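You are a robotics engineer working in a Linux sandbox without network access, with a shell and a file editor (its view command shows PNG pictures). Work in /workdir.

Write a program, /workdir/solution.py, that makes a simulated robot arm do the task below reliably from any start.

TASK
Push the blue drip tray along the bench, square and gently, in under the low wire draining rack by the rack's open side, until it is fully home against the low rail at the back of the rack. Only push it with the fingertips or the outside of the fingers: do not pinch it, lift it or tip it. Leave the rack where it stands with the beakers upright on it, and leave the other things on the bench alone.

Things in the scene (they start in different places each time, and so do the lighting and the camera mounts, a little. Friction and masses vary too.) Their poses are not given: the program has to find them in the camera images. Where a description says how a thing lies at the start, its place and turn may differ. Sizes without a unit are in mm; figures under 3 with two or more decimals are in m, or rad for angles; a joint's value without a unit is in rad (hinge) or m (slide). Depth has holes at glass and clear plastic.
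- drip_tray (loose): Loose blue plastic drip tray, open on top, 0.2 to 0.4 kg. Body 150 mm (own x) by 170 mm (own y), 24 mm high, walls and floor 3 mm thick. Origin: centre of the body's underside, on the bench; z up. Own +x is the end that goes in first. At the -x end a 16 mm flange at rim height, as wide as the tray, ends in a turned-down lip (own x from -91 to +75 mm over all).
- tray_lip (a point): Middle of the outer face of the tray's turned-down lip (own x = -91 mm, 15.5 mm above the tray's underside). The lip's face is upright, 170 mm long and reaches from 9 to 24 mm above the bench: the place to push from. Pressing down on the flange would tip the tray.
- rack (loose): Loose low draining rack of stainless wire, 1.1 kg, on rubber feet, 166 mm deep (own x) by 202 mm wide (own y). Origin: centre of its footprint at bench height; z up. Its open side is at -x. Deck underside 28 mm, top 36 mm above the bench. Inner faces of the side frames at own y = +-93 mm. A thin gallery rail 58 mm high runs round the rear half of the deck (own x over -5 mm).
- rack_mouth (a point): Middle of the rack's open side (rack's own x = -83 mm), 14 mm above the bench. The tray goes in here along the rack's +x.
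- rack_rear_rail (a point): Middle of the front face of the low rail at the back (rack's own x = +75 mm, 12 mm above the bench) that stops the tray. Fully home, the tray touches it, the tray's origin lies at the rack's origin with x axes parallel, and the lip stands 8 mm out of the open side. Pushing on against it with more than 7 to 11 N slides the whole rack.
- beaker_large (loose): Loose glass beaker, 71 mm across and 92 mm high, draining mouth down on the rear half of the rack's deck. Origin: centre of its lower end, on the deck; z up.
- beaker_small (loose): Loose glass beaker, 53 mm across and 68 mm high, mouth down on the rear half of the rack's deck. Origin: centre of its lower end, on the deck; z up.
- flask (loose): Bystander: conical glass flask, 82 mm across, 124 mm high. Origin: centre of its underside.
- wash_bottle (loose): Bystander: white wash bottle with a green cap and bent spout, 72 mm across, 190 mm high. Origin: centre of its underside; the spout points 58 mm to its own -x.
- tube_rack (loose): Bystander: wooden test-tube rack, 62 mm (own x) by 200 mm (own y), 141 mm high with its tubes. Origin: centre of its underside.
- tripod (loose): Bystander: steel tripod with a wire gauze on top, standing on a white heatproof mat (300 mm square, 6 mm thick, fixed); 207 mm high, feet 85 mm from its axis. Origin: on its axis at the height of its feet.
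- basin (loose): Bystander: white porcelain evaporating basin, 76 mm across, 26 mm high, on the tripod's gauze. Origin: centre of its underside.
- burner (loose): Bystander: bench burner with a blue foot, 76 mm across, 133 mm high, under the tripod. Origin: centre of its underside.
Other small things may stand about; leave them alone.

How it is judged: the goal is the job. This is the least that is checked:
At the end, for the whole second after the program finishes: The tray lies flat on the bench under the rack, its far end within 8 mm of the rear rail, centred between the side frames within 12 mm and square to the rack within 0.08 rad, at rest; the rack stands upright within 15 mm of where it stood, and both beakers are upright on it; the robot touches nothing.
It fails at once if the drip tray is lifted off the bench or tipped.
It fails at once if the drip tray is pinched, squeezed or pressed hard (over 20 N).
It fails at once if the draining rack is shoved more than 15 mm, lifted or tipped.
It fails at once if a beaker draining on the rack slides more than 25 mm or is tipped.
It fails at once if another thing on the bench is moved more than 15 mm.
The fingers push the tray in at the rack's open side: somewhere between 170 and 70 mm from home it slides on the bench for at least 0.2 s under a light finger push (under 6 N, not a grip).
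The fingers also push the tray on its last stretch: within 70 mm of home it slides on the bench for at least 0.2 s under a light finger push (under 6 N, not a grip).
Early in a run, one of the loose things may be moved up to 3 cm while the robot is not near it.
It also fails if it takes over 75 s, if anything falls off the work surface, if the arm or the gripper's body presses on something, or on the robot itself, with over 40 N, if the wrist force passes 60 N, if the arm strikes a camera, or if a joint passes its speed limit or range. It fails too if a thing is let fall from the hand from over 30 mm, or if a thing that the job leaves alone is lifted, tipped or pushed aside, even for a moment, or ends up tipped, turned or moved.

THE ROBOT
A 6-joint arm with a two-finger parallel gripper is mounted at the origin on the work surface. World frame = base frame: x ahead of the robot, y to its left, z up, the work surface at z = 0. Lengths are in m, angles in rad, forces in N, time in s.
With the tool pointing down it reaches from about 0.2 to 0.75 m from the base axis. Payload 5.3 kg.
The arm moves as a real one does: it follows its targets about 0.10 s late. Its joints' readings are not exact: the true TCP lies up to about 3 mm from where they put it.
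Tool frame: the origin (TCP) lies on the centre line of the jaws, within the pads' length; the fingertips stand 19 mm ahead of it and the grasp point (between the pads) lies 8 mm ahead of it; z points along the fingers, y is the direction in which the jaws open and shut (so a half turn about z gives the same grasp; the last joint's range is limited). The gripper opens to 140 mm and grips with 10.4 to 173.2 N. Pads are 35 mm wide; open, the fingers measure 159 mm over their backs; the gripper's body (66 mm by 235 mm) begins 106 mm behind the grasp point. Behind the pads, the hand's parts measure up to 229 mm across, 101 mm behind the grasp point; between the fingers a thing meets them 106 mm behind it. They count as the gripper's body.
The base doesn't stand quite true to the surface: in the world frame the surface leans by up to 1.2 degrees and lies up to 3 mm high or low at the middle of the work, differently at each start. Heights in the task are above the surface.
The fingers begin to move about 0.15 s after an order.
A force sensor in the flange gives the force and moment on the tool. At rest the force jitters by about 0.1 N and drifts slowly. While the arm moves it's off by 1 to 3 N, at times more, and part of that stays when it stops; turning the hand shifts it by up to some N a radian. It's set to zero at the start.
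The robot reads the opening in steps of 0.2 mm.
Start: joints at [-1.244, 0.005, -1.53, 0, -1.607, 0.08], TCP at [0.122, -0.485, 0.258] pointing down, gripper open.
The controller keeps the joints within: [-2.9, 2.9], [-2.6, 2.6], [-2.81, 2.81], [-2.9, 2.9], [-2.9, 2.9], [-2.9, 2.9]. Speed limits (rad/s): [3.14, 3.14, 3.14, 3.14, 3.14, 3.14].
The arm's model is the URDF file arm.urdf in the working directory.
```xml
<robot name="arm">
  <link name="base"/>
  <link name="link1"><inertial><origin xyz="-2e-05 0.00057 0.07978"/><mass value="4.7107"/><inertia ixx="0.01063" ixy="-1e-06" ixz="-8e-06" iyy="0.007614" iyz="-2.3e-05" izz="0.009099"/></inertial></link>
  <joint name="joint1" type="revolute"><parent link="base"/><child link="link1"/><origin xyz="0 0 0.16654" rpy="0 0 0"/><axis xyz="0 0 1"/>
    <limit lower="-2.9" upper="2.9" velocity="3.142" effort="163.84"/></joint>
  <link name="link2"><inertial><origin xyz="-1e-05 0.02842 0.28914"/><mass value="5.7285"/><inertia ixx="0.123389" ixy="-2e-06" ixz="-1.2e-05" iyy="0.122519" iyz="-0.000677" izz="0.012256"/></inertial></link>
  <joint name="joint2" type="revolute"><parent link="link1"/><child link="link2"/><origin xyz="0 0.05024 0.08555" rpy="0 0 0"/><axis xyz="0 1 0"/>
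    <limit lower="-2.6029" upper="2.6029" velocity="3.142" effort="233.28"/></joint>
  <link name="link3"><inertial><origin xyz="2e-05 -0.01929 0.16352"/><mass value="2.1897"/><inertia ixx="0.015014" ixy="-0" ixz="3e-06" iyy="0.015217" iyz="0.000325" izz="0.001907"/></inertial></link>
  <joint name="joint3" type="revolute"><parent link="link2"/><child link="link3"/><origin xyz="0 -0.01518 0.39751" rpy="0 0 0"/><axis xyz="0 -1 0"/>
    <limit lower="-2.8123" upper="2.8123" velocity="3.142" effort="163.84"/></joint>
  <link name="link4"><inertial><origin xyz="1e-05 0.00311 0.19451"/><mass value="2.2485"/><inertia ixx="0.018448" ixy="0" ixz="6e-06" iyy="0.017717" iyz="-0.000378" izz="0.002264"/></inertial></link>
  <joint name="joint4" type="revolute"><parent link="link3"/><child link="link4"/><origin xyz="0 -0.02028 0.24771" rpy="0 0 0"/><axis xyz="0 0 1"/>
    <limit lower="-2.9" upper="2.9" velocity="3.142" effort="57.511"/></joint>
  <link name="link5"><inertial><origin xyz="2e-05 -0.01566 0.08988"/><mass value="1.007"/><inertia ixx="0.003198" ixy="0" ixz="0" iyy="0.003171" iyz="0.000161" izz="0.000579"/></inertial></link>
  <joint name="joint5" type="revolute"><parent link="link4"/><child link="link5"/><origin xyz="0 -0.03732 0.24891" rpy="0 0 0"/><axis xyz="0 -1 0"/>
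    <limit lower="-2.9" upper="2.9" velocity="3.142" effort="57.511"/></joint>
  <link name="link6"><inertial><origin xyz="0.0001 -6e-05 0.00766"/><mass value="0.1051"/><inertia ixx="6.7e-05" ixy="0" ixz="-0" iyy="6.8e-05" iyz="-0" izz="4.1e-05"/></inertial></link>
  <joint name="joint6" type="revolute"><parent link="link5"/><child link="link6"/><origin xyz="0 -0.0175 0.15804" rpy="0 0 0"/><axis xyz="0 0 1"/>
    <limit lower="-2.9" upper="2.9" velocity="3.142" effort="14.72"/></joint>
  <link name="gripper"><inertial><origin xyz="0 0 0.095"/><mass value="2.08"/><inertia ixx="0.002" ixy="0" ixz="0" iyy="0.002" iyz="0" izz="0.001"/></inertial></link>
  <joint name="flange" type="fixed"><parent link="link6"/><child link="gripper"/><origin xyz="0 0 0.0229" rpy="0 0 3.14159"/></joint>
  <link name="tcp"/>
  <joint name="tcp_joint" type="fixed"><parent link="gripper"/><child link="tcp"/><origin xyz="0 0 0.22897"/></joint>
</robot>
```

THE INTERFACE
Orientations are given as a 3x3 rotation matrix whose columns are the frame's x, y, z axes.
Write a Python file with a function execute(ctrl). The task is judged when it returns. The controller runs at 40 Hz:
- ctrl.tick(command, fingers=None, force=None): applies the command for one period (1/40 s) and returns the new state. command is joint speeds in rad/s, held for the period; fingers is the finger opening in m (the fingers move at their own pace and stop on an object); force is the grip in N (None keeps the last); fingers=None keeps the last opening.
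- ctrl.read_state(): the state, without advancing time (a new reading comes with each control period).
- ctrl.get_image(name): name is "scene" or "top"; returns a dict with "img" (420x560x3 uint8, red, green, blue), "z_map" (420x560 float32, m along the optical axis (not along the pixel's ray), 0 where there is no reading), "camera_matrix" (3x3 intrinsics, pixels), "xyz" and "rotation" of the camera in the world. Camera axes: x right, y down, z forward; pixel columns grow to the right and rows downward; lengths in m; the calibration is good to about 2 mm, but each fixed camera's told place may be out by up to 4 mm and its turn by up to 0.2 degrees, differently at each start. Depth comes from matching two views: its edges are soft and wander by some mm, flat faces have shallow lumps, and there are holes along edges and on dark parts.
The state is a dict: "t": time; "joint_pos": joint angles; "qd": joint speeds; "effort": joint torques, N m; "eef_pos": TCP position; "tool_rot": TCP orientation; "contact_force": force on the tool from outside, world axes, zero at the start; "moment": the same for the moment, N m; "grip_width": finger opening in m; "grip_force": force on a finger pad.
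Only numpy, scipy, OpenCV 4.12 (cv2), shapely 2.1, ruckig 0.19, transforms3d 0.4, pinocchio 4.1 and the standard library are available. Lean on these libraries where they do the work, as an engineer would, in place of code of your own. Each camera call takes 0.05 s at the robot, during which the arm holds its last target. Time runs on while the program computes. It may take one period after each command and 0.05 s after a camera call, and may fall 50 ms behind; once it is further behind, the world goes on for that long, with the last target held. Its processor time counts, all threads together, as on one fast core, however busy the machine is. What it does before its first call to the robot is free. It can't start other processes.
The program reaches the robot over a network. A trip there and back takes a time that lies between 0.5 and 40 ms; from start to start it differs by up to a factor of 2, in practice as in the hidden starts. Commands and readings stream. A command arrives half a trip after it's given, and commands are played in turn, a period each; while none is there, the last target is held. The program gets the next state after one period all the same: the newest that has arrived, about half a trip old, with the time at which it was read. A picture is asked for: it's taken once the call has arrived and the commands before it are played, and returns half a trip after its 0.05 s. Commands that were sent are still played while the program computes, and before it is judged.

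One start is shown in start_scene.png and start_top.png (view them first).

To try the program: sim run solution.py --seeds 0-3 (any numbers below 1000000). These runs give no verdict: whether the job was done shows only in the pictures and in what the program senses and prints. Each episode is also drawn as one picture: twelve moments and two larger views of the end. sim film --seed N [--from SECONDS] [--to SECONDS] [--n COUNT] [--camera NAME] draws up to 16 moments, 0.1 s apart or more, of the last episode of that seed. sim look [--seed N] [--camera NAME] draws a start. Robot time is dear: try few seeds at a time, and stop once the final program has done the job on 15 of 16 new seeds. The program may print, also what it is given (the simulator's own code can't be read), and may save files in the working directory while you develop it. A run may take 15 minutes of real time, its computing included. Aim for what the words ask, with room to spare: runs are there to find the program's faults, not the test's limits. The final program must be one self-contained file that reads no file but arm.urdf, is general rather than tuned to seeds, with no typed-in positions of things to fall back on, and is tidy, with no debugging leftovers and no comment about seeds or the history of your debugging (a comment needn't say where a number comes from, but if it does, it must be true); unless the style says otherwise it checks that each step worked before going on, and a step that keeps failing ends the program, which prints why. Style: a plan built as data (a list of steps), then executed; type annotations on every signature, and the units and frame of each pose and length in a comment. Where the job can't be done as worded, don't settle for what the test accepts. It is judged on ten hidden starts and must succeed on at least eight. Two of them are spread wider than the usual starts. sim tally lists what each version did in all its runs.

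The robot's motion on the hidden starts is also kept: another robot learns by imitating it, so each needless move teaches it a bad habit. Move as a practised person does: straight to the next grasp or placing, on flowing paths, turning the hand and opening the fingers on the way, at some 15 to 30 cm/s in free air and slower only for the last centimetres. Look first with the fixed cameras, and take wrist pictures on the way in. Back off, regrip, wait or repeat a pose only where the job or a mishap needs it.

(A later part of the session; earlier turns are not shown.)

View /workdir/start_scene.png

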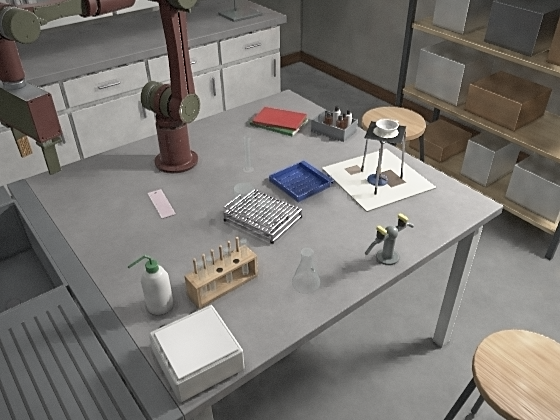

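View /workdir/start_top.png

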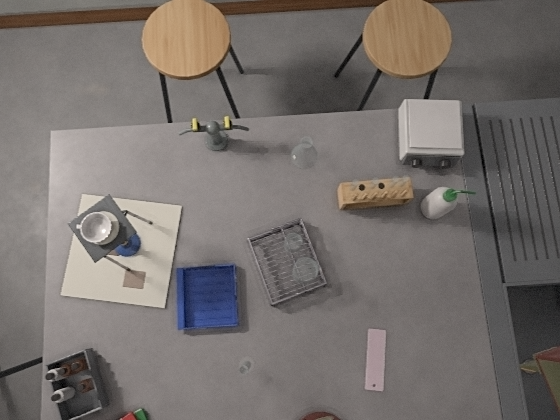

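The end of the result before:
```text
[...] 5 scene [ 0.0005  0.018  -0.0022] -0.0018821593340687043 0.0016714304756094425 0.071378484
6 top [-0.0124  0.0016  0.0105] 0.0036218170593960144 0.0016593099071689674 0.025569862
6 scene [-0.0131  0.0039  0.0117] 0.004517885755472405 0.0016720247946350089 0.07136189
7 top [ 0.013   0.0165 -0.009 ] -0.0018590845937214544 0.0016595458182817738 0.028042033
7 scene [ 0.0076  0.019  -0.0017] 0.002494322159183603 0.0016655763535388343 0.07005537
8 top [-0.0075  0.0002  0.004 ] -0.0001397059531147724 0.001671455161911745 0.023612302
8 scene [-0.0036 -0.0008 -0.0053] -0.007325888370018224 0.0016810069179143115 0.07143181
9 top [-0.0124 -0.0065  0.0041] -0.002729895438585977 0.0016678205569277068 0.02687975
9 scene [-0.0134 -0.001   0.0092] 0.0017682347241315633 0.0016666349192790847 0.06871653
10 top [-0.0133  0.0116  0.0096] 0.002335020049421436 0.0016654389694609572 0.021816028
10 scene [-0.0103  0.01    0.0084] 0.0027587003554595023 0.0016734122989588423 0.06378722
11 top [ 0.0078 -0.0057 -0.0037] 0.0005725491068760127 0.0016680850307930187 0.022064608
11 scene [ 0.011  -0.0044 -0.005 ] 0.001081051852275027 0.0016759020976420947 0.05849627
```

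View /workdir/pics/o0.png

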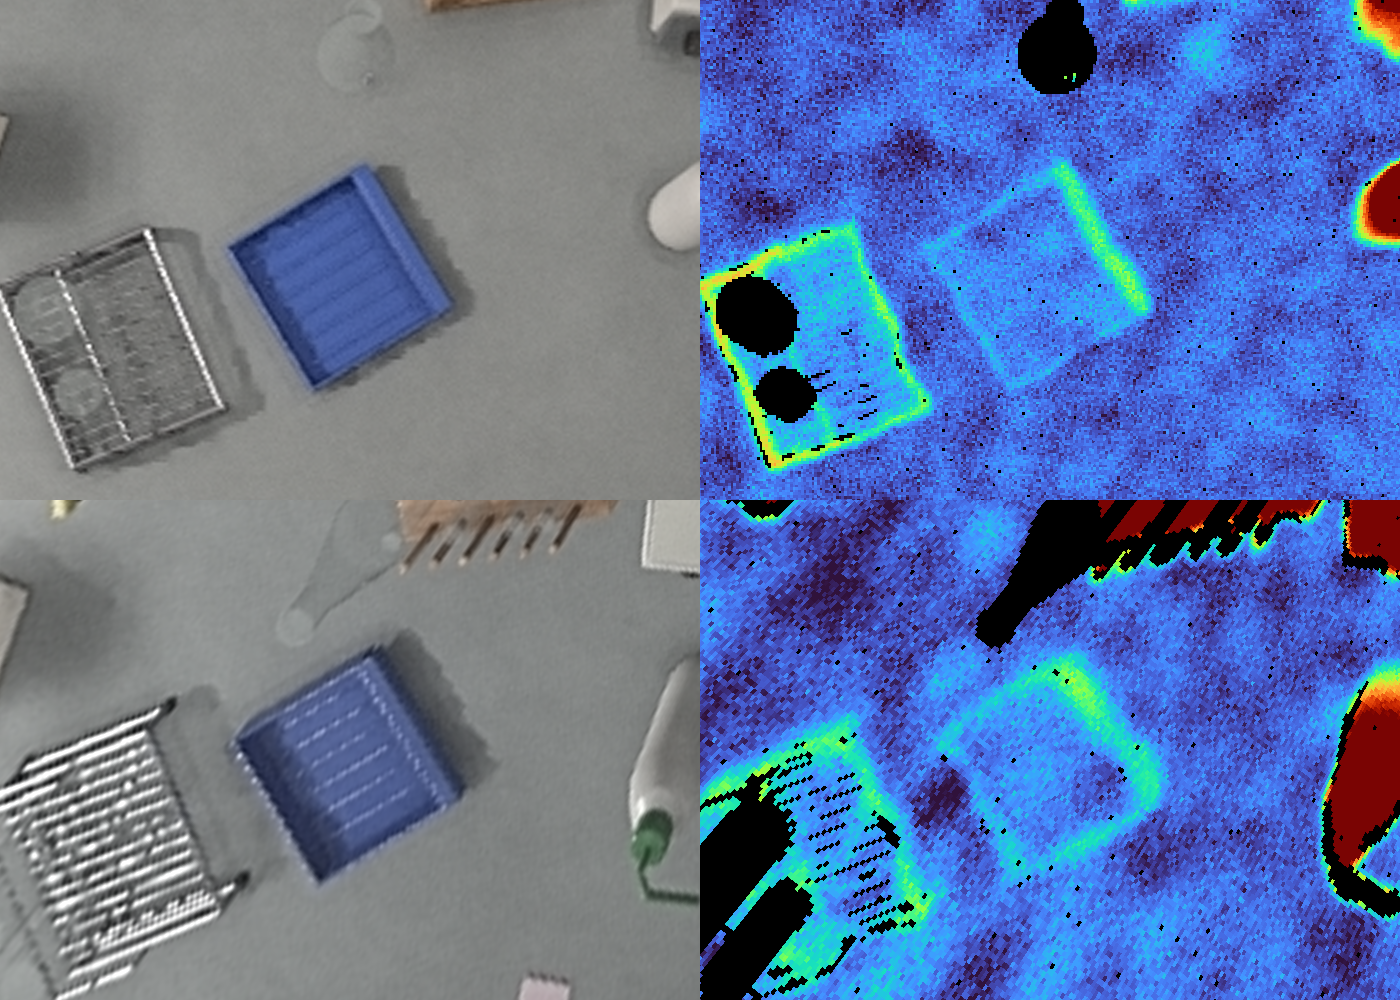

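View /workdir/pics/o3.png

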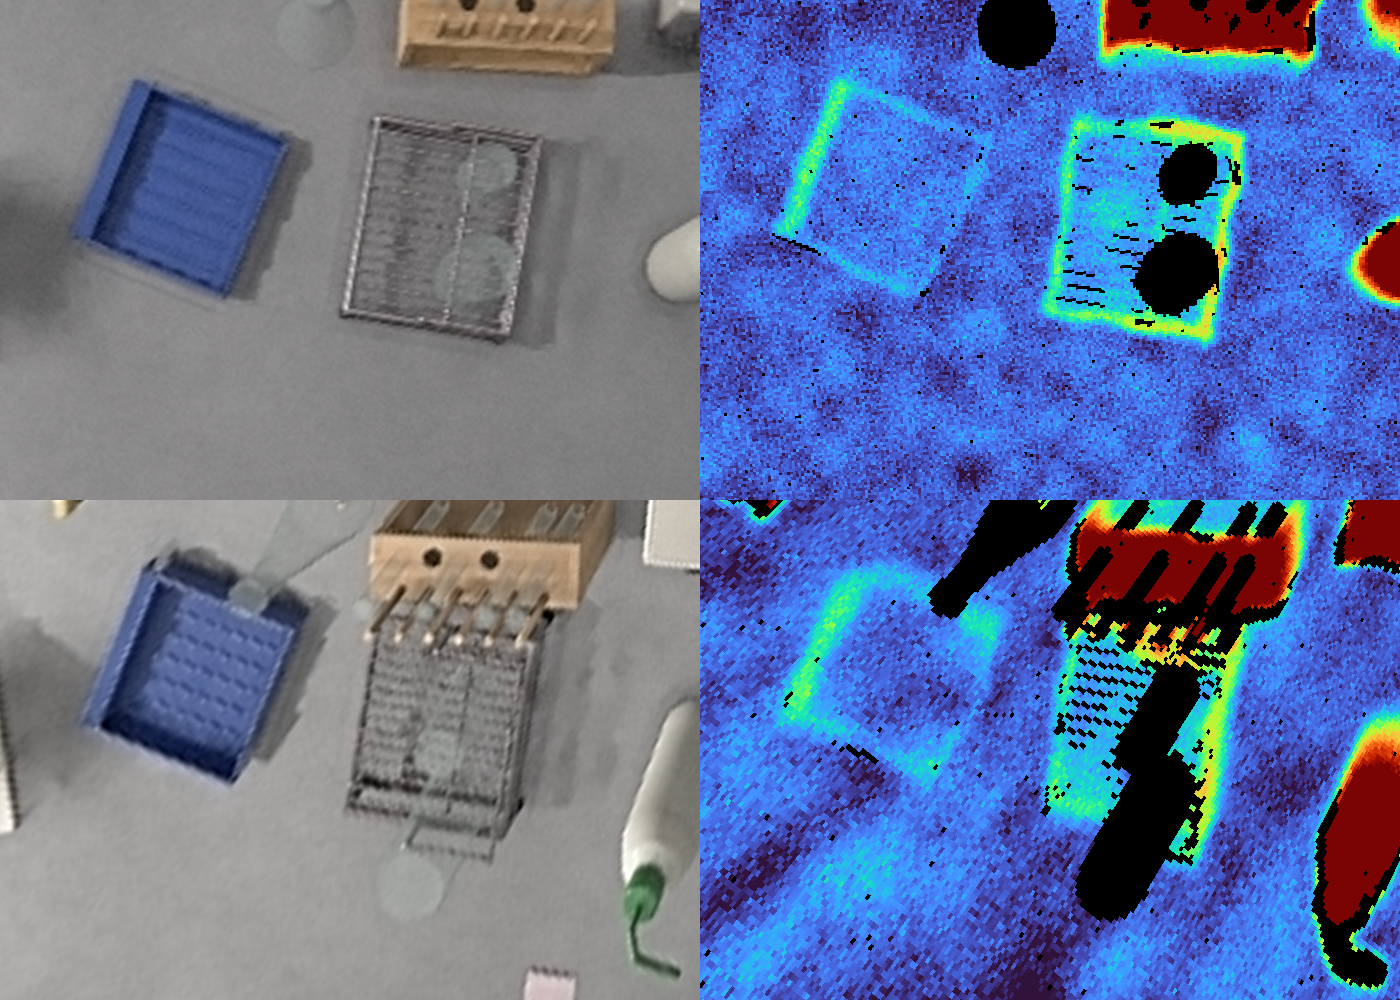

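```bash
cd /workdir; cat > v3.py <<'E'
import pickle,numpy as np,cv2
C={0:((220,278),(297,188)),1:((329,220),(250,252)),4:((283,259),(268,224)),9:((228,291),(282,186)),10:((216,272),(289,182)),11:((293,201),(296,248))}
t=[];s=[]
for i,(a,b) in C.items():
    d=pickle.load(open(f'data/s{i}.pkl','rb'))
    for L,n,c in((t,'top',a),(s,'scene',b)):
        L.append(cv2.resize(d[n][0]['img'][c[1]-55:c[1]+55,c[0]-55:c[0]+55,::-1],None,fx=5,fy=5,interpolation=cv2.INTER_CUBIC))
cv2.imwrite('pics/zt.png',np.vstack([np.hstack(t[:3]),np.hstack(t[3:])]))
cv2.imwrite('pics/zs.png',np.vstack([np.hstack(s[:3]),np.hstack(s[3:])]))
E
python3 v3.py; python3 -c "
import cv2;print(cv2.imread('pics/look_1.png').shape)"; sim look --seed 0 --camera foo
```

View /workdir/pics/zt.png

View /workdir/pics/zs.png

```text
(420, 560, 3)
refused: cameras: scene, top
```

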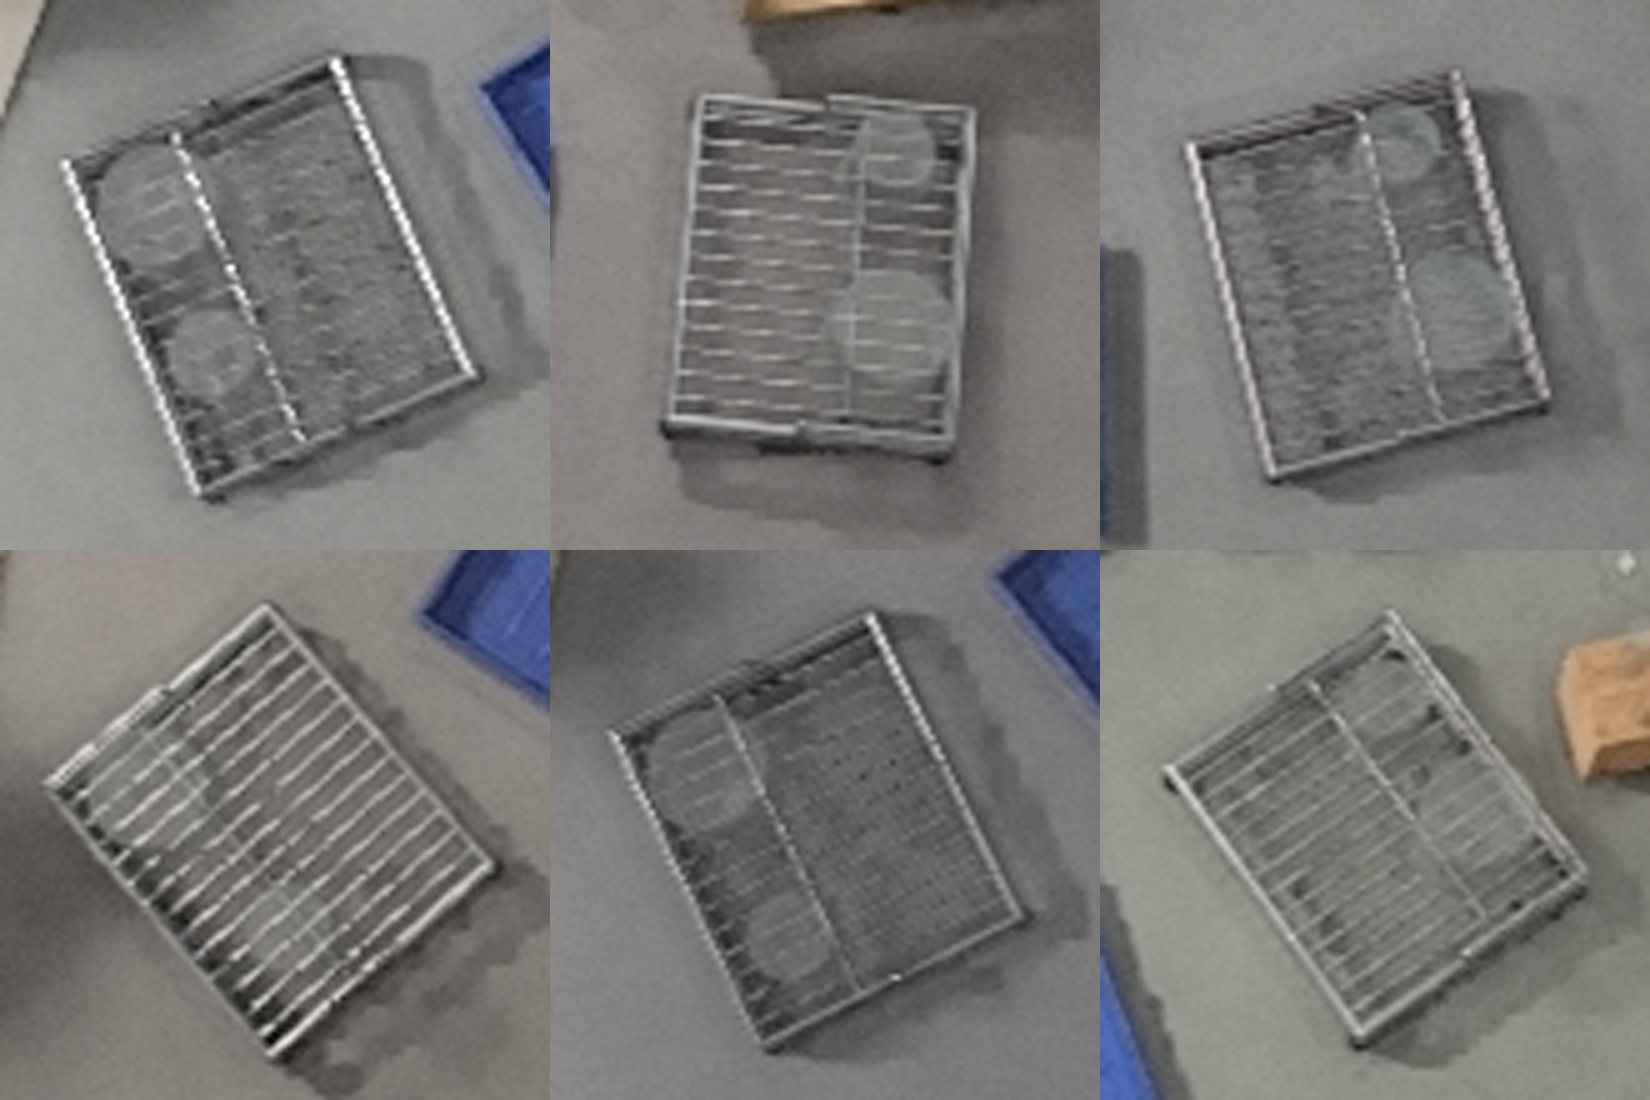

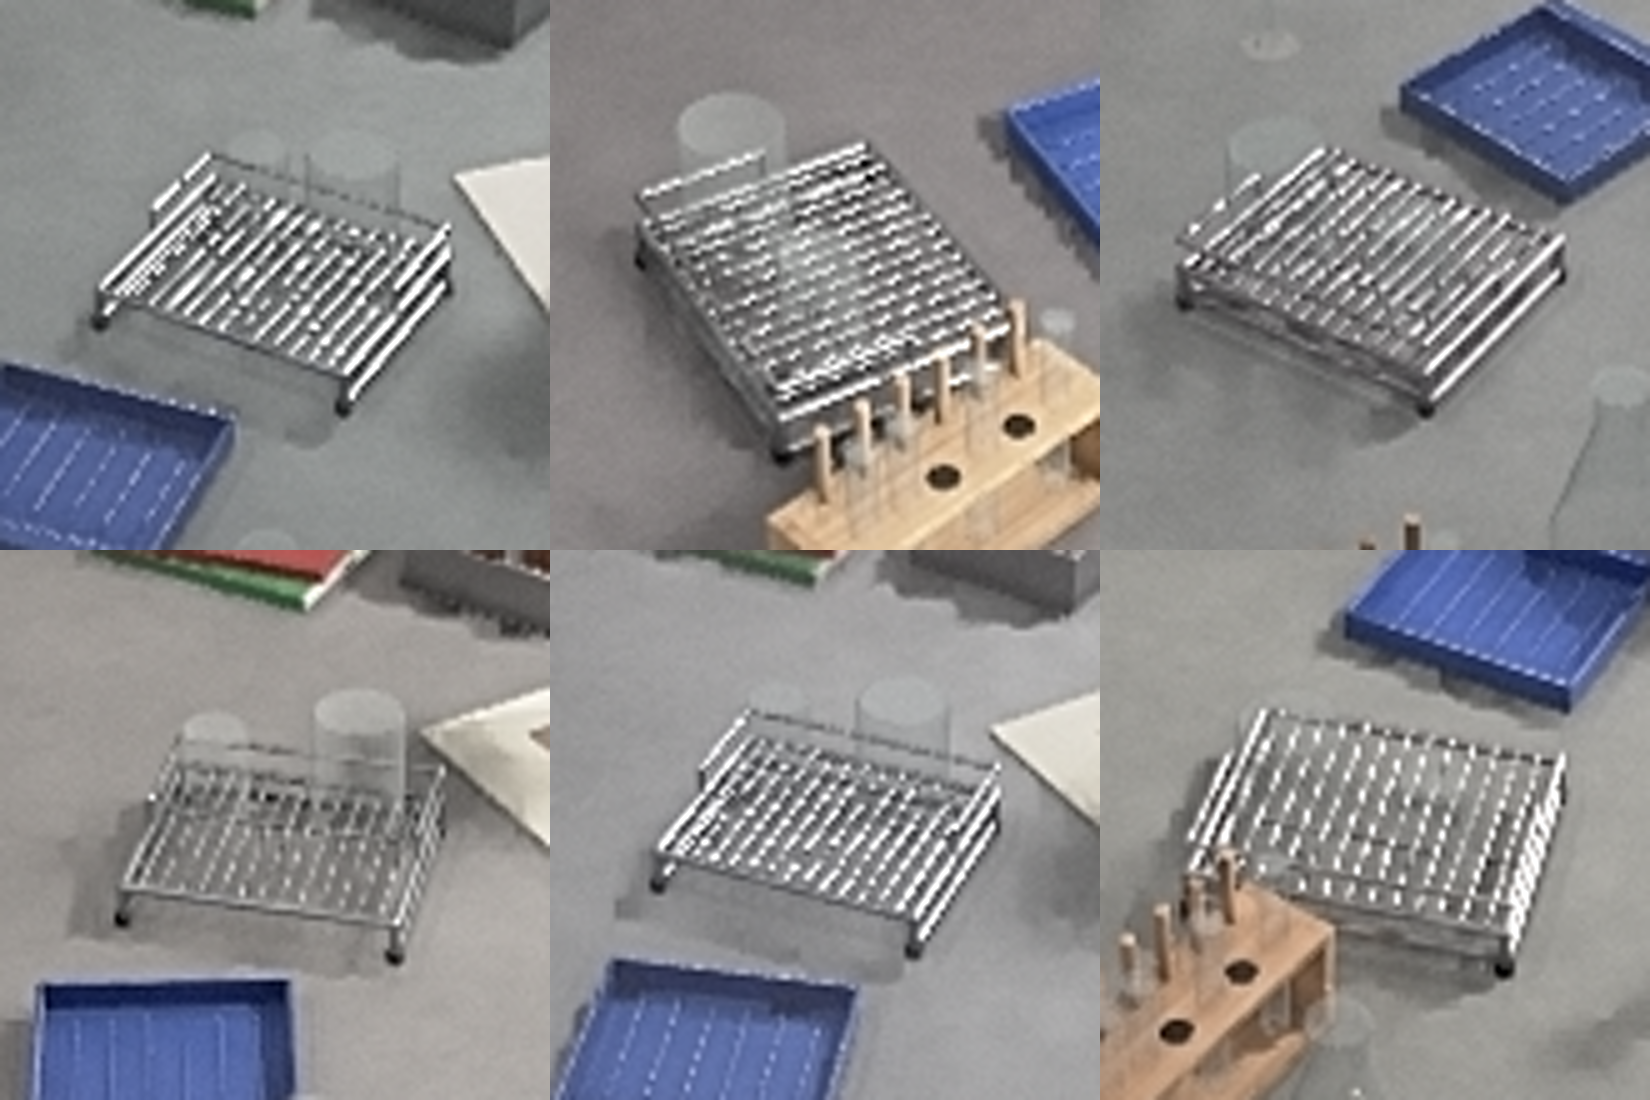

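```bash
cd /workdir; cat > per.py <<'E'
from __future__ import annotations
import numpy as np, cv2
from scipy import ndimage, optimize
from numpy.typing import NDArray
Arr = NDArray[np.float64]

def rot2(a): return np.array([[np.cos(a),-np.sin(a)],[np.sin(a),np.cos(a)]])
def wrap(a): return (a+np.pi)%(2*np.pi)-np.pi
class View:
    def __init__(s,f,plane=None):
        s.K,s.R,s.t=f['camera_matrix'],f['rotation'],f['xyz']
        z=f['z_map'];v,u=np.mgrid[:z.shape[0],:z.shape[1]]
        rays=np.stack([(u-s.K[0,2])/s.K[0,0],(v-s.K[1,2])/s.K[1,1],np.ones(z.shape)],-1)
        s.P=(rays*z[...,None])@s.R.T+s.t; s.valid=z>0
        if plane is None:
            P=s.P[::3,::3];m=s.valid[::3,::3]&(abs(P[...,2])<.03)&(P[...,0]>.15)&(P[...,0]<.85)&(abs(P[...,1])<.5)
            Q=P[m];A=np.c_[Q[:,:2],np.ones(len(Q))];w=np.ones(len(Q),bool)
            for t in(.01,.005,.004,.004,.004):
                plane=np.linalg.lstsq(A[w],Q[w,2],rcond=None)[0];w=abs(Q[:,2]-A@plane)<t
        s.plane=plane
        s.H=np.where(s.valid,s.P[...,2]-s.P[...,:2]@plane[:2]-plane[2],0).astype('f4')
        s.img=f['img'];rgb=f['img'].astype('f4');s.grey=rgb.mean(2)
        s.blue=rgb[...,2]-.5*(rgb[...,0]+rgb[...,1])
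    def world(s,pose,pts):
        xy=pts[...,:2]@rot2(pose[2]).T+pose[:2]
        n=np.array([-s.plane[0],-s.plane[1],1.])
        return np.concatenate([xy,(xy@s.plane[:2]+s.plane[2])[...,None]],-1)+pts[...,2:]*n
    def px(s,pose,pts):
        C=(s.world(pose,pts)-s.t)@s.R
        return C[...,:2]/C[...,2:]*s.K[[0,1],[0,1]]+s.K[:2,2]
    def sample(s,im,uv): return ndimage.map_coordinates(im,[uv[...,1],uv[...,0]],order=1,mode='nearest')
    def ortho(s,im,pose,h,half,res):
        g=np.arange(-half,half+res/2,res);X,Y=np.meshgrid(g,g)
        uv=s.px(pose,np.stack([X,Y,np.full_like(X,h)],-1)).astype('f4')
        return cv2.remap(im,uv[...,0],uv[...,1],cv2.INTER_LINEAR)
    def back(s,uv,h):
        r=np.c_[(uv-s.K[:2,2])/s.K[0,0],np.ones(len(uv))]@s.R.T
        n=np.array([-s.plane[0],-s.plane[1],1.])
        return (s.t+r*((s.plane[2]+h-s.t@n)/(r@n))[:,None])[:,:2]
def line(a,b,n): return np.linspace(a,b,n)
def coarse_tray(v):
    m=((v.blue>.25*v.grey)&(v.blue>12)&(v.H<.05)&(v.H>-.02)).astype('u1')
    n,l,st,_=cv2.connectedComponentsWithStats(m);k=1+st[1:,4].argmax()
    xy=v.back(np.argwhere(l==k)[:,::-1].astype(float),.02)
    c,sz,a=cv2.minAreaRect(xy.astype('f4'))
    fl=line([-.082,-.07,.024],[-.082,.07,.024],30)
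    cand=[np.r_[np.array(c)+rot2(y)@[.008,0],wrap(y)] for y in np.radians(a)+np.arange(4)*np.pi/2]
    sc=[v.sample(v.H,v.px(p,fl)).mean() for p in cand]
    return cand[int(np.argmax(sc))],sz,np.sort(sc)
def coarse_rack(v,tray):
    res=.004
    org=np.r_[tray[:2],0]
    H=v.ortho(np.where(v.valid,v.H,np.nan).astype('f4'),org,.032,.52,res)
    F=np.where(np.isnan(H),.010,np.where(H>.06,-.01,np.clip(H,0,.025))).astype('f4')
    F[v.ortho((v.blue>.25*v.grey).astype('f4'),org,.032,.52,res)>.5]=0
    g=np.arange(-40,41)*res;X,Y=np.meshgrid(g,g);best=(-1,)
    for a in np.arange(0,np.pi,np.pi/45):
        x=X*np.cos(a)+Y*np.sin(a);y=-X*np.sin(a)+Y*np.cos(a)
        d=np.maximum(abs(x)-.079,abs(y)-.097)
        on=np.exp(-(d/.005)**2);off=np.exp(-((d-.018)/.005)**2)
        T=(on/on.sum()-off/off.sum()).astype('f4')
        _,mx,_,loc=cv2.minMaxLoc(cv2.matchTemplate(F,T,cv2.TM_CCORR))
        if mx>best[0]:best=(mx,loc,a)
    xy=tray[:2]+(np.array(best[1])+40)*res-.52
    cand=[np.r_[xy,wrap(best[2]+k*np.pi)] for k in(0,1)]
    X,Y=np.meshgrid(np.linspace(.01,.07,10),np.linspace(-.08,.08,24));pts=np.stack([X,Y,X*0+.07],-1)
    sc=[v.sample((~v.valid).astype('f4'),v.px(p,pts)).mean() for p in cand]
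    return cand[int(np.argmax(sc))],best[0],sc
E
cat > t1.py <<'E'
from per import *
import pickle,time
ims=[]
for i in range(12):
    d=pickle.load(open(f'data/s{i}.pkl','rb'));t0=time.time();v=View(d['top'][0])
    tr,sz,sc=coarse_tray(v);r,m,s2=coarse_rack(v,tr)
    rel=np.r_[rot2(-r[2])@(tr[:2]-r[:2]),wrap(tr[2]-r[2])]
    print(i,tr.round(3),np.round(sz,3),sc.round(3),r.round(3),round(m,4),np.round(s2,2),'rel',rel.round(3),round(time.time()-t0,2))
    o=v.ortho(v.img[...,::-1].copy(),r,.032,.125,.000625)
    for x in(-.079,.079):
      for y in(-.097,.097): cv2.circle(o,(int(200+x/.000625),int(200+y/.000625)),2,(0,0,255),-1)
    ims.append(o)
cv2.imwrite('pics/r.png',np.vstack([np.hstack(ims[i:i+4]) for i in(0,4,8)]))
E
python3 t1.py
```

View /workdir/pics/r.png

```text
0 [0.521 0.016 2.116] [0.175 0.171] [0.003 0.004 0.005 0.022] [0.453 0.24  1.955] 0.0175 [0.61 0.03] rel [-0.233  0.021  0.162] 0.2
1 [ 0.638  0.186 -1.766] [0.173 0.178] [0.004 0.006 0.009 0.018] [ 0.61  -0.062 -1.676] 0.0164 [0.01 0.62] rel [-0.25   0.002 -0.09 ] 0.18
2 [0.534 0.002 1.93 ] [0.176 0.173] [0.003 0.005 0.006 0.019] [0.402 0.202 2.234] 0.0175 [0.59 0.09] rel [-0.239  0.019 -0.304] 0.17
3 [ 0.613  0.164 -1.951] [0.174 0.175] [0.002 0.003 0.004 0.021] [ 0.577 -0.092 -1.745] 0.0164 [0.08 0.66] rel [-0.258 -0.009 -0.206] 0.17
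4 [ 0.419  0.295 -1.44 ] [0.173 0.17 ] [0.004 0.006 0.007 0.022] [ 0.507  0.071 -1.257] 0.0157 [0.06 0.59] rel [-0.24  -0.014 -0.184] 0.18
5 [ 0.485  0.151 -1.85 ] [0.174 0.176] [0.003 0.005 0.005 0.021] [ 0.497 -0.109 -1.536] 0.016 [0.11 0.6 ] rel [-0.26  -0.003 -0.315] 0.16
6 [ 0.594 -0.057  1.416] [0.169 0.175] [0.001 0.006 0.006 0.018] [0.61  0.171 1.536] 0.0155 [0.58 0.03] rel [-0.228  0.008 -0.12 ] 0.17
7 [ 0.596  0.175 -1.818] [0.176 0.178] [0.005 0.007 0.008 0.023] [ 0.468 -0.041 -2.025] 0.0169 [0.03 0.59] rel [-0.25   0.02   0.206] 0.17
8 [ 0.44   0.23  -1.497] [0.173 0.172] [0.003 0.004 0.008 0.02 ] [ 0.48   0.006 -1.396] 0.0163 [0.11 0.6 ] rel [-0.228 -0.    -0.1  ] 0.18
9 [0.55  0.033 2.515] [0.173 0.17 ] [0.004 0.005 0.006 0.022] [0.422 0.233 2.234] 0.017 [0.55 0.05] rel [-0.236  0.022  0.281] 0.16
10 [0.566 0.038 2.284] [0.176 0.172] [0.004 0.004 0.005 0.02 ] [0.434 0.246 2.094] 0.0165 [0.59 0.03] rel [-0.246 -0.01   0.189] 0.16
11 [ 0.528  0.268 -1.146] [0.178 0.173] [0.005 0.006 0.008 0.021] [ 0.668  0.056 -0.908] 0.0156 [0.04 0.66] rel [-0.253  0.02  -0.238] 0.16
```

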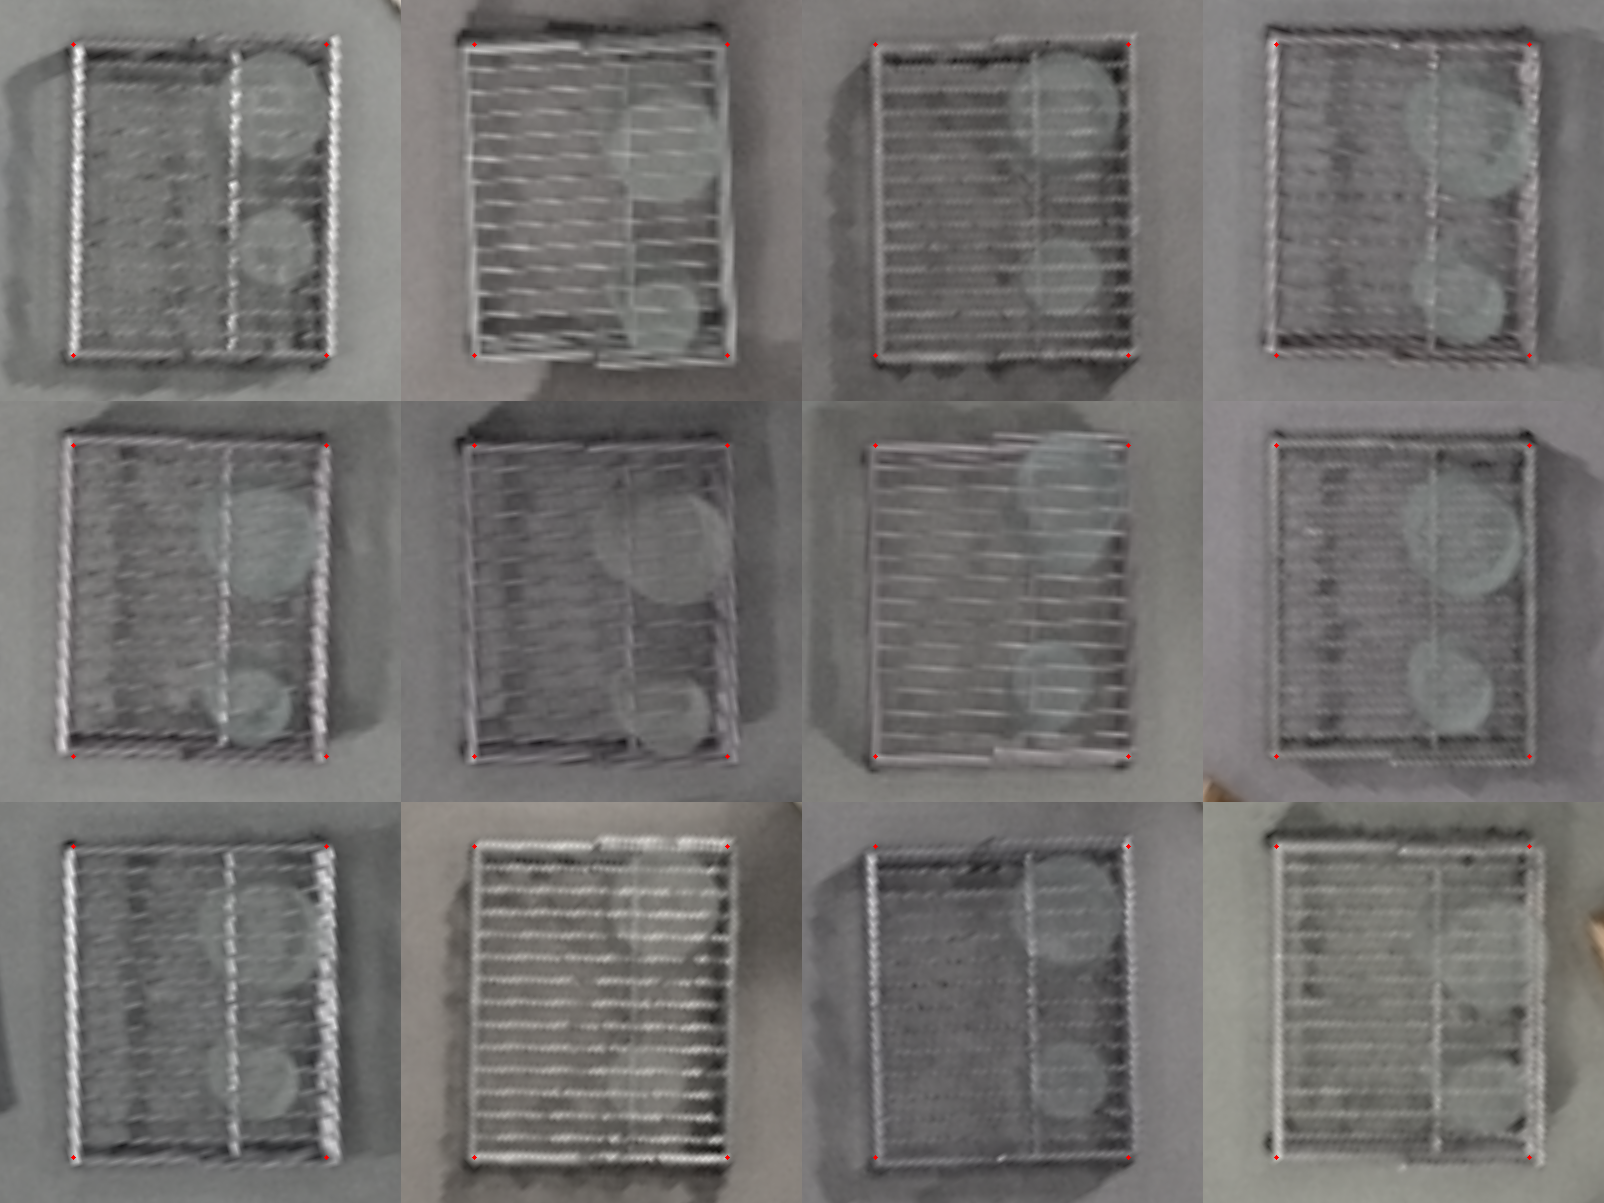

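```bash
cd /workdir; cat >> per.py <<'E'
def compose(a,b): return np.r_[a[:2]+rot2(a[2])@b[:2],wrap(a[2]+b[2])]
def relative(a,b): return np.r_[rot2(-a[2])@(b[:2]-a[:2]),wrap(b[2]-a[2])]
def rack_wires():
    W=[]
    def add(a,b,n,w):
        p=line(a,b,n);d=np.subtract(b,a);nn=np.array([-d[1],d[0],0])/np.hypot(d[0],d[1])
        W.append(np.c_[p,np.tile(nn,(n,1)),np.full(n,w)])
    add([-.079,-.09,.033],[-.079,.09,.033],46,1)
    add([.079,-.09,.033],[.079,.09,.033],46,.5)
    add([.079,-.09,.057],[.079,.09,.057],46,.5)
    add([.02,-.085,.031],[.02,.085,.031],43,.5)
    for y in(-.097,.097):
        add([-.074,y,.033],[-.008,y,.033],34,1)
        add([0,y,.057],[.074,y,.057],19,1)
    for y in np.arange(-5,6)*.014: add([-.07,y,.035],[0,y,.035],12,.3)
    return np.vstack(W)
WI=rack_wires()
def fine_rack(v,p,span=.006):
    pts=WI[:,:3]+np.array([-1,0,1])[:,None,None]*.005*WI[:,3:6]
    def score(d):
        g=v.sample(v.grey,v.px(compose(p,d),pts))
        r=(g[1]-.5*(g[0]+g[2]))/g.mean()
        return -(np.tanh(r/.3)*WI[:,6]).sum()/WI[:,6].sum()
    G=[np.array([x,y,a]) for x in np.linspace(-span,span,5) for y in np.linspace(-span,span,5) for a in np.linspace(-.05,.05,5)]
    d=min(G,key=score)
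    r=optimize.minimize(score,d,method='Nelder-Mead',options=dict(initial_simplex=d+np.vstack([np.zeros(3),np.diag([.0015,.0015,.015])]),xatol=1e-4,fatol=1e-3))
    return compose(p,r.x),-r.fun
BOX=np.array([[x,y,z] for y in(-.085,.085) for x,z in((-.091,.024),(-.091,.009),(-.075,0),(.075,0),(.075,.024))])
def fine_tray(v,p):
    for reach in(5,2.5):
        uv=v.px(p,BOX);h=cv2.convexHull(uv.astype('f4'),returnPoints=False)[:,0]
        pts=[];nn=[]
        for a,b in zip(h,np.roll(h,-1)):
            e=uv[b]-uv[a];L=np.hypot(*e)
            if L<15:continue
            n=np.array([e[1],-e[0]])/L;n*=np.sign(n@(uv[a]-uv.mean(0)))
            k=int(L/1.5);pts.append(BOX[a]+np.linspace(.08,.92,k)[:,None]*(BOX[b]-BOX[a]));nn.append(np.tile(n,(k,1)))
        pts=np.vstack(pts);nn=np.vstack(nn);uv=v.px(p,pts)
        s=np.arange(-reach-1,reach+1.01,.25)
        pr=v.sample(v.blue,uv[:,None]+s[:,None]*nn[:,None])
        hi=pr[:,:5].mean(1);lo=pr[:,-5:].mean(1)
        ok=(hi-lo>15)
        fr=np.clip((pr-lo[:,None])/np.maximum(hi-lo,1)[:,None],0,1)
        off=s[0]+(fr.sum(1)-.5)*.25
        tg=(uv+off[:,None]*nn)[ok];pts=pts[ok];nn=nn[ok]
        r=optimize.least_squares(lambda x:((v.px(x[:3],pts)-tg)*nn).sum(1)+x[3],np.r_[p,0],loss='soft_l1',f_scale=.3,x_scale=[.003,.003,.03,1])
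        p=r.x[:3]
    return p,ok.mean(),r.fun.std(),r.x[3]
E
cat > t1.py <<'E'
from per import *
import pickle,time
np.set_printoptions(suppress=True,linewidth=200)
ims=[];av=[]
for i in range(12):
  d=pickle.load(open(f'data/s{i}.pkl','rb'))
  for k in(0,1):
    t0=time.time();v=View(d['top'][k]);vs=View(d['scene'][k])
    tr,sz,sc=coarse_tray(v);r0,m,s2=coarse_rack(v,tr);t1=time.time()
    r,s=fine_rack(v,r0);t2=time.time();t,*q=fine_tray(v,tr);t3=time.time()
    ts,*qs=fine_tray(vs,t);rs,ss=fine_rack(vs,compose(ts,relative(t,r)))
    print(i,'rel',(relative(r,t)*1e3).round(1),'scene',((relative(rs,ts)-relative(r,t))*1e3).round(1),round(ss,2),((ts-t)*1e3).round(1),'dr',(relative(r0,r)*1e3).round(1),round(s,2),np.round(q,2),np.round([t1-t0,t2-t1,t3-t2],2))
  o=v.ortho(v.img[...,::-1].copy(),r,.033,.125,.000625);av.append(o.copy())
  for x in(-.079,.079):
      for y in(-.097,.097): cv2.circle(o,(int(200+x/.000625),int(200+y/.000625)),2,(0,0,255),-1)
  ims.append(o)
cv2.imwrite('pics/r.png',np.vstack([np.hstack(ims[i:i+4]) for i in(0,4,8)]))
a=np.mean(av,0).mean(2);p=a[:,90:170].mean(1)
from scipy.signal import find_peaks
print((find_peaks(p,prominence=2)[0]-200)*.625,(find_peaks(a[70:330].mean(0),prominence=4)[0]-200)*.625)
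E
python3 t1.py
```

View /workdir/pics/r.png

```text
0 rel [-232.7   23.   147.4] scene [1.9 1.5 3.4] 0.58 [-9.1  2.9 -0.2] dr [ 1.8 -0.  14.2] 0.65 [ 1.    0.06 -0.02] [0.32 0.14 0.05]
0 rel [-232.7   22.9  147.3] scene [1.4 1.  4.3] 0.58 [-8.9  2.8 -0.5] dr [ 1.9  0.1 13.9] 0.65 [ 1.    0.07 -0.02] [0.27 0.13 0.02]
1 rel [-248.2   -3.3  -58.5] scene [-1.7 -5.2 -4.1] 0.49 [ 3.8 -3.3 -8.3] dr [ -2.8  -0.9 -34.8] 0.73 [ 1.    0.07 -0.12] [0.29 0.13 0.02]
1 rel [-248.1   -3.3  -59. ] scene [-1.4 -4.9 -5. ] 0.49 [ 4.2 -3.6 -8.9] dr [ -2.9  -0.3 -34.3] 0.73 [ 1.    0.07 -0.13] [0.29 0.13 0.03]
2 rel [-239.9   13.2 -285.8] scene [2.2 1.  1.9] 0.54 [-5.9  4.3 -0.2] dr [  2.    0.5 -12.2] 0.71 [1.   0.07 0.03] [0.28 0.13 0.02]
2 rel [-239.9   13.2 -285.5] scene [2.5 0.5 1.7] 0.54 [-5.8  4.3 -2.7] dr [  1.6   0.2 -12.1] 0.71 [1.   0.07 0.03] [0.19 0.08 0.02]
3 rel [-257.7   -1.9 -223.5] scene [ 1.1 -1.8 -3.6] 0.24 [-3.7  2.8 -3.4] dr [-2.5 -1.8 16.5] 0.54 [ 1.    0.08 -0.05] [0.19 0.07 0.02]
3 rel [-257.7   -1.9 -223.6] scene [ 1.5 -1.7 -5. ] 0.24 [-3.6  2.6 -4.7] dr [ -3.    2.4 -53.1] 0.53 [ 1.    0.08 -0.05] [0.2  0.11 0.02]
4 rel [-239.2   -5.5 -212.2] scene [-2.4 -2.   4.5] 0.55 [-2.4  3.1  8.7] dr [-4.8 -2.7 21.4] 0.63 [ 1.    0.11 -0.09] [0.19 0.07 0.02]
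4 rel [-239.    -5.2 -213.1] scene [-2.4 -2.2  6.5] 0.54 [-2.7  3.6  8.5] dr [-1.4 -3.6 23.1] 0.63 [ 1.    0.1  -0.09] [0.19 0.08 0.02]
5 rel [-258.1   -4.3 -298.9] scene [-1.9 -3.2  2.1] 0.51 [-3.4  1.   2.9] dr [ -3.5  -0.2 -14.6] 0.49 [1.   0.08 0.02] [0.19 0.08 0.02]
5 rel [-258.2   -4.4 -298.4] scene [-2.4 -3.8  4. ] 0.52 [-3.7  1.2  3. ] dr [ -3.4  -0.  -15. ] 0.49 [1.   0.08 0.03] [0.18 0.07 0.02]
6 rel [-225.8    6.9 -109.7] scene [1.4 2.  3.9] 0.79 [-0.3  2.5 -0.6] dr [-0.6  0.7 -6.1] 0.5 [1.   0.07 0.1 ] [0.21 0.07 0.01]
6 rel [-225.8    6.9 -109.5] scene [1.5 2.  3.6] 0.79 [-0.5  2.7 -2. ] dr [-0.5  0.8 -5.9] 0.5 [1.   0.07 0.11] [0.19 0.07 0.02]
7 rel [-250.5   21.7  204.2] scene [ 1.6 -3.4 -4.7] 0.43 [ -3.4   5.3 -10.3] dr [-1.3 -1.8 -1. ] 0.6 [ 1.    0.08 -0.07] [0.19 0.09 0.01]
7 rel [-250.5   21.8  204.6] scene [ 1.2 -3.9 -2.5] 0.43 [-3.8  5.9 -8.3] dr [-1.4 -1.8 -1. ] 0.59 [ 1.    0.08 -0.08] [0.19 0.07 0.02]
8 rel [-230.    -5.5  -82.5] scene [-2.7 -4.9  1. ] 0.51 [-3.2  6.5 -3.6] dr [  0.1   0.9 -17.2] 0.68 [ 1.    0.14 -0.03] [0.19 0.07 0.02]
8 rel [-230.1   -5.6  -82.3] scene [-3.2 -4.6 -1.2] 0.5 [-3.6  6.8 -4.1] dr [ -0.    0.9 -17.4] 0.68 [ 1.    0.13 -0.02] [0.18 0.07 0.02]
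9 rel [-236.8   24.2  264.8] scene [ 2.5 -1.  -2.5] 0.47 [ -8.4   3.5 -10.1] dr [ 0.6  0.8 18.5] 0.79 [ 1.    0.12 -0.01] [0.18 0.07 0.01]
9 rel [-236.8   24.3  264.6] scene [ 2.9 -0.9 -2.3] 0.47 [ -8.2   3.4 -10.1] dr [ 0.6  0.9 18.8] 0.79 [ 1.    0.12 -0.01] [0.2  0.07 0.01]
10 rel [-243.8  -20.4  219.8] scene [0.5 2.1 9.6] 0.53 [0.6 5.3 4.2] dr [  0.    1.5 -28.7] 0.63 [1.   0.08 0.03] [0.19 0.07 0.01]
10 rel [-243.9  -20.5  220. ] scene [0.3 2.3 9.8] 0.53 [1.1 4.8 5.4] dr [  3.7  -0.5 -28.9] 0.63 [1.   0.07 0.03] [0.19 0.07 0.01]
11 rel [-253.3   25.4 -242.1] scene [-5.  -3.5 13.7] 0.52 [-0.3 -1.6  7.9] dr [ 0.4 -0.5  3.1] 0.6 [ 1.    0.11 -0.02] [0.18 0.09 0.02]
11 rel [-253.3   25.6 -242.6] scene [-4.1 -3.5 16.1] 0.52 [ 0.2 -2.   9.4] dr [-2.8  1.7  3.5] 0.6 [ 1.    0.11 -0.02] [0.19 0.08 0.02]
[-96.875 -83.75  -70.    -55.625 -41.875 -35.    -27.5   -20.625 -13.75   -6.875   0.      6.875  14.375  21.25   28.125  35.625  42.5    56.25   70.     83.75   96.875] [-79.375 -66.875  20.     31.25   80.625]
```

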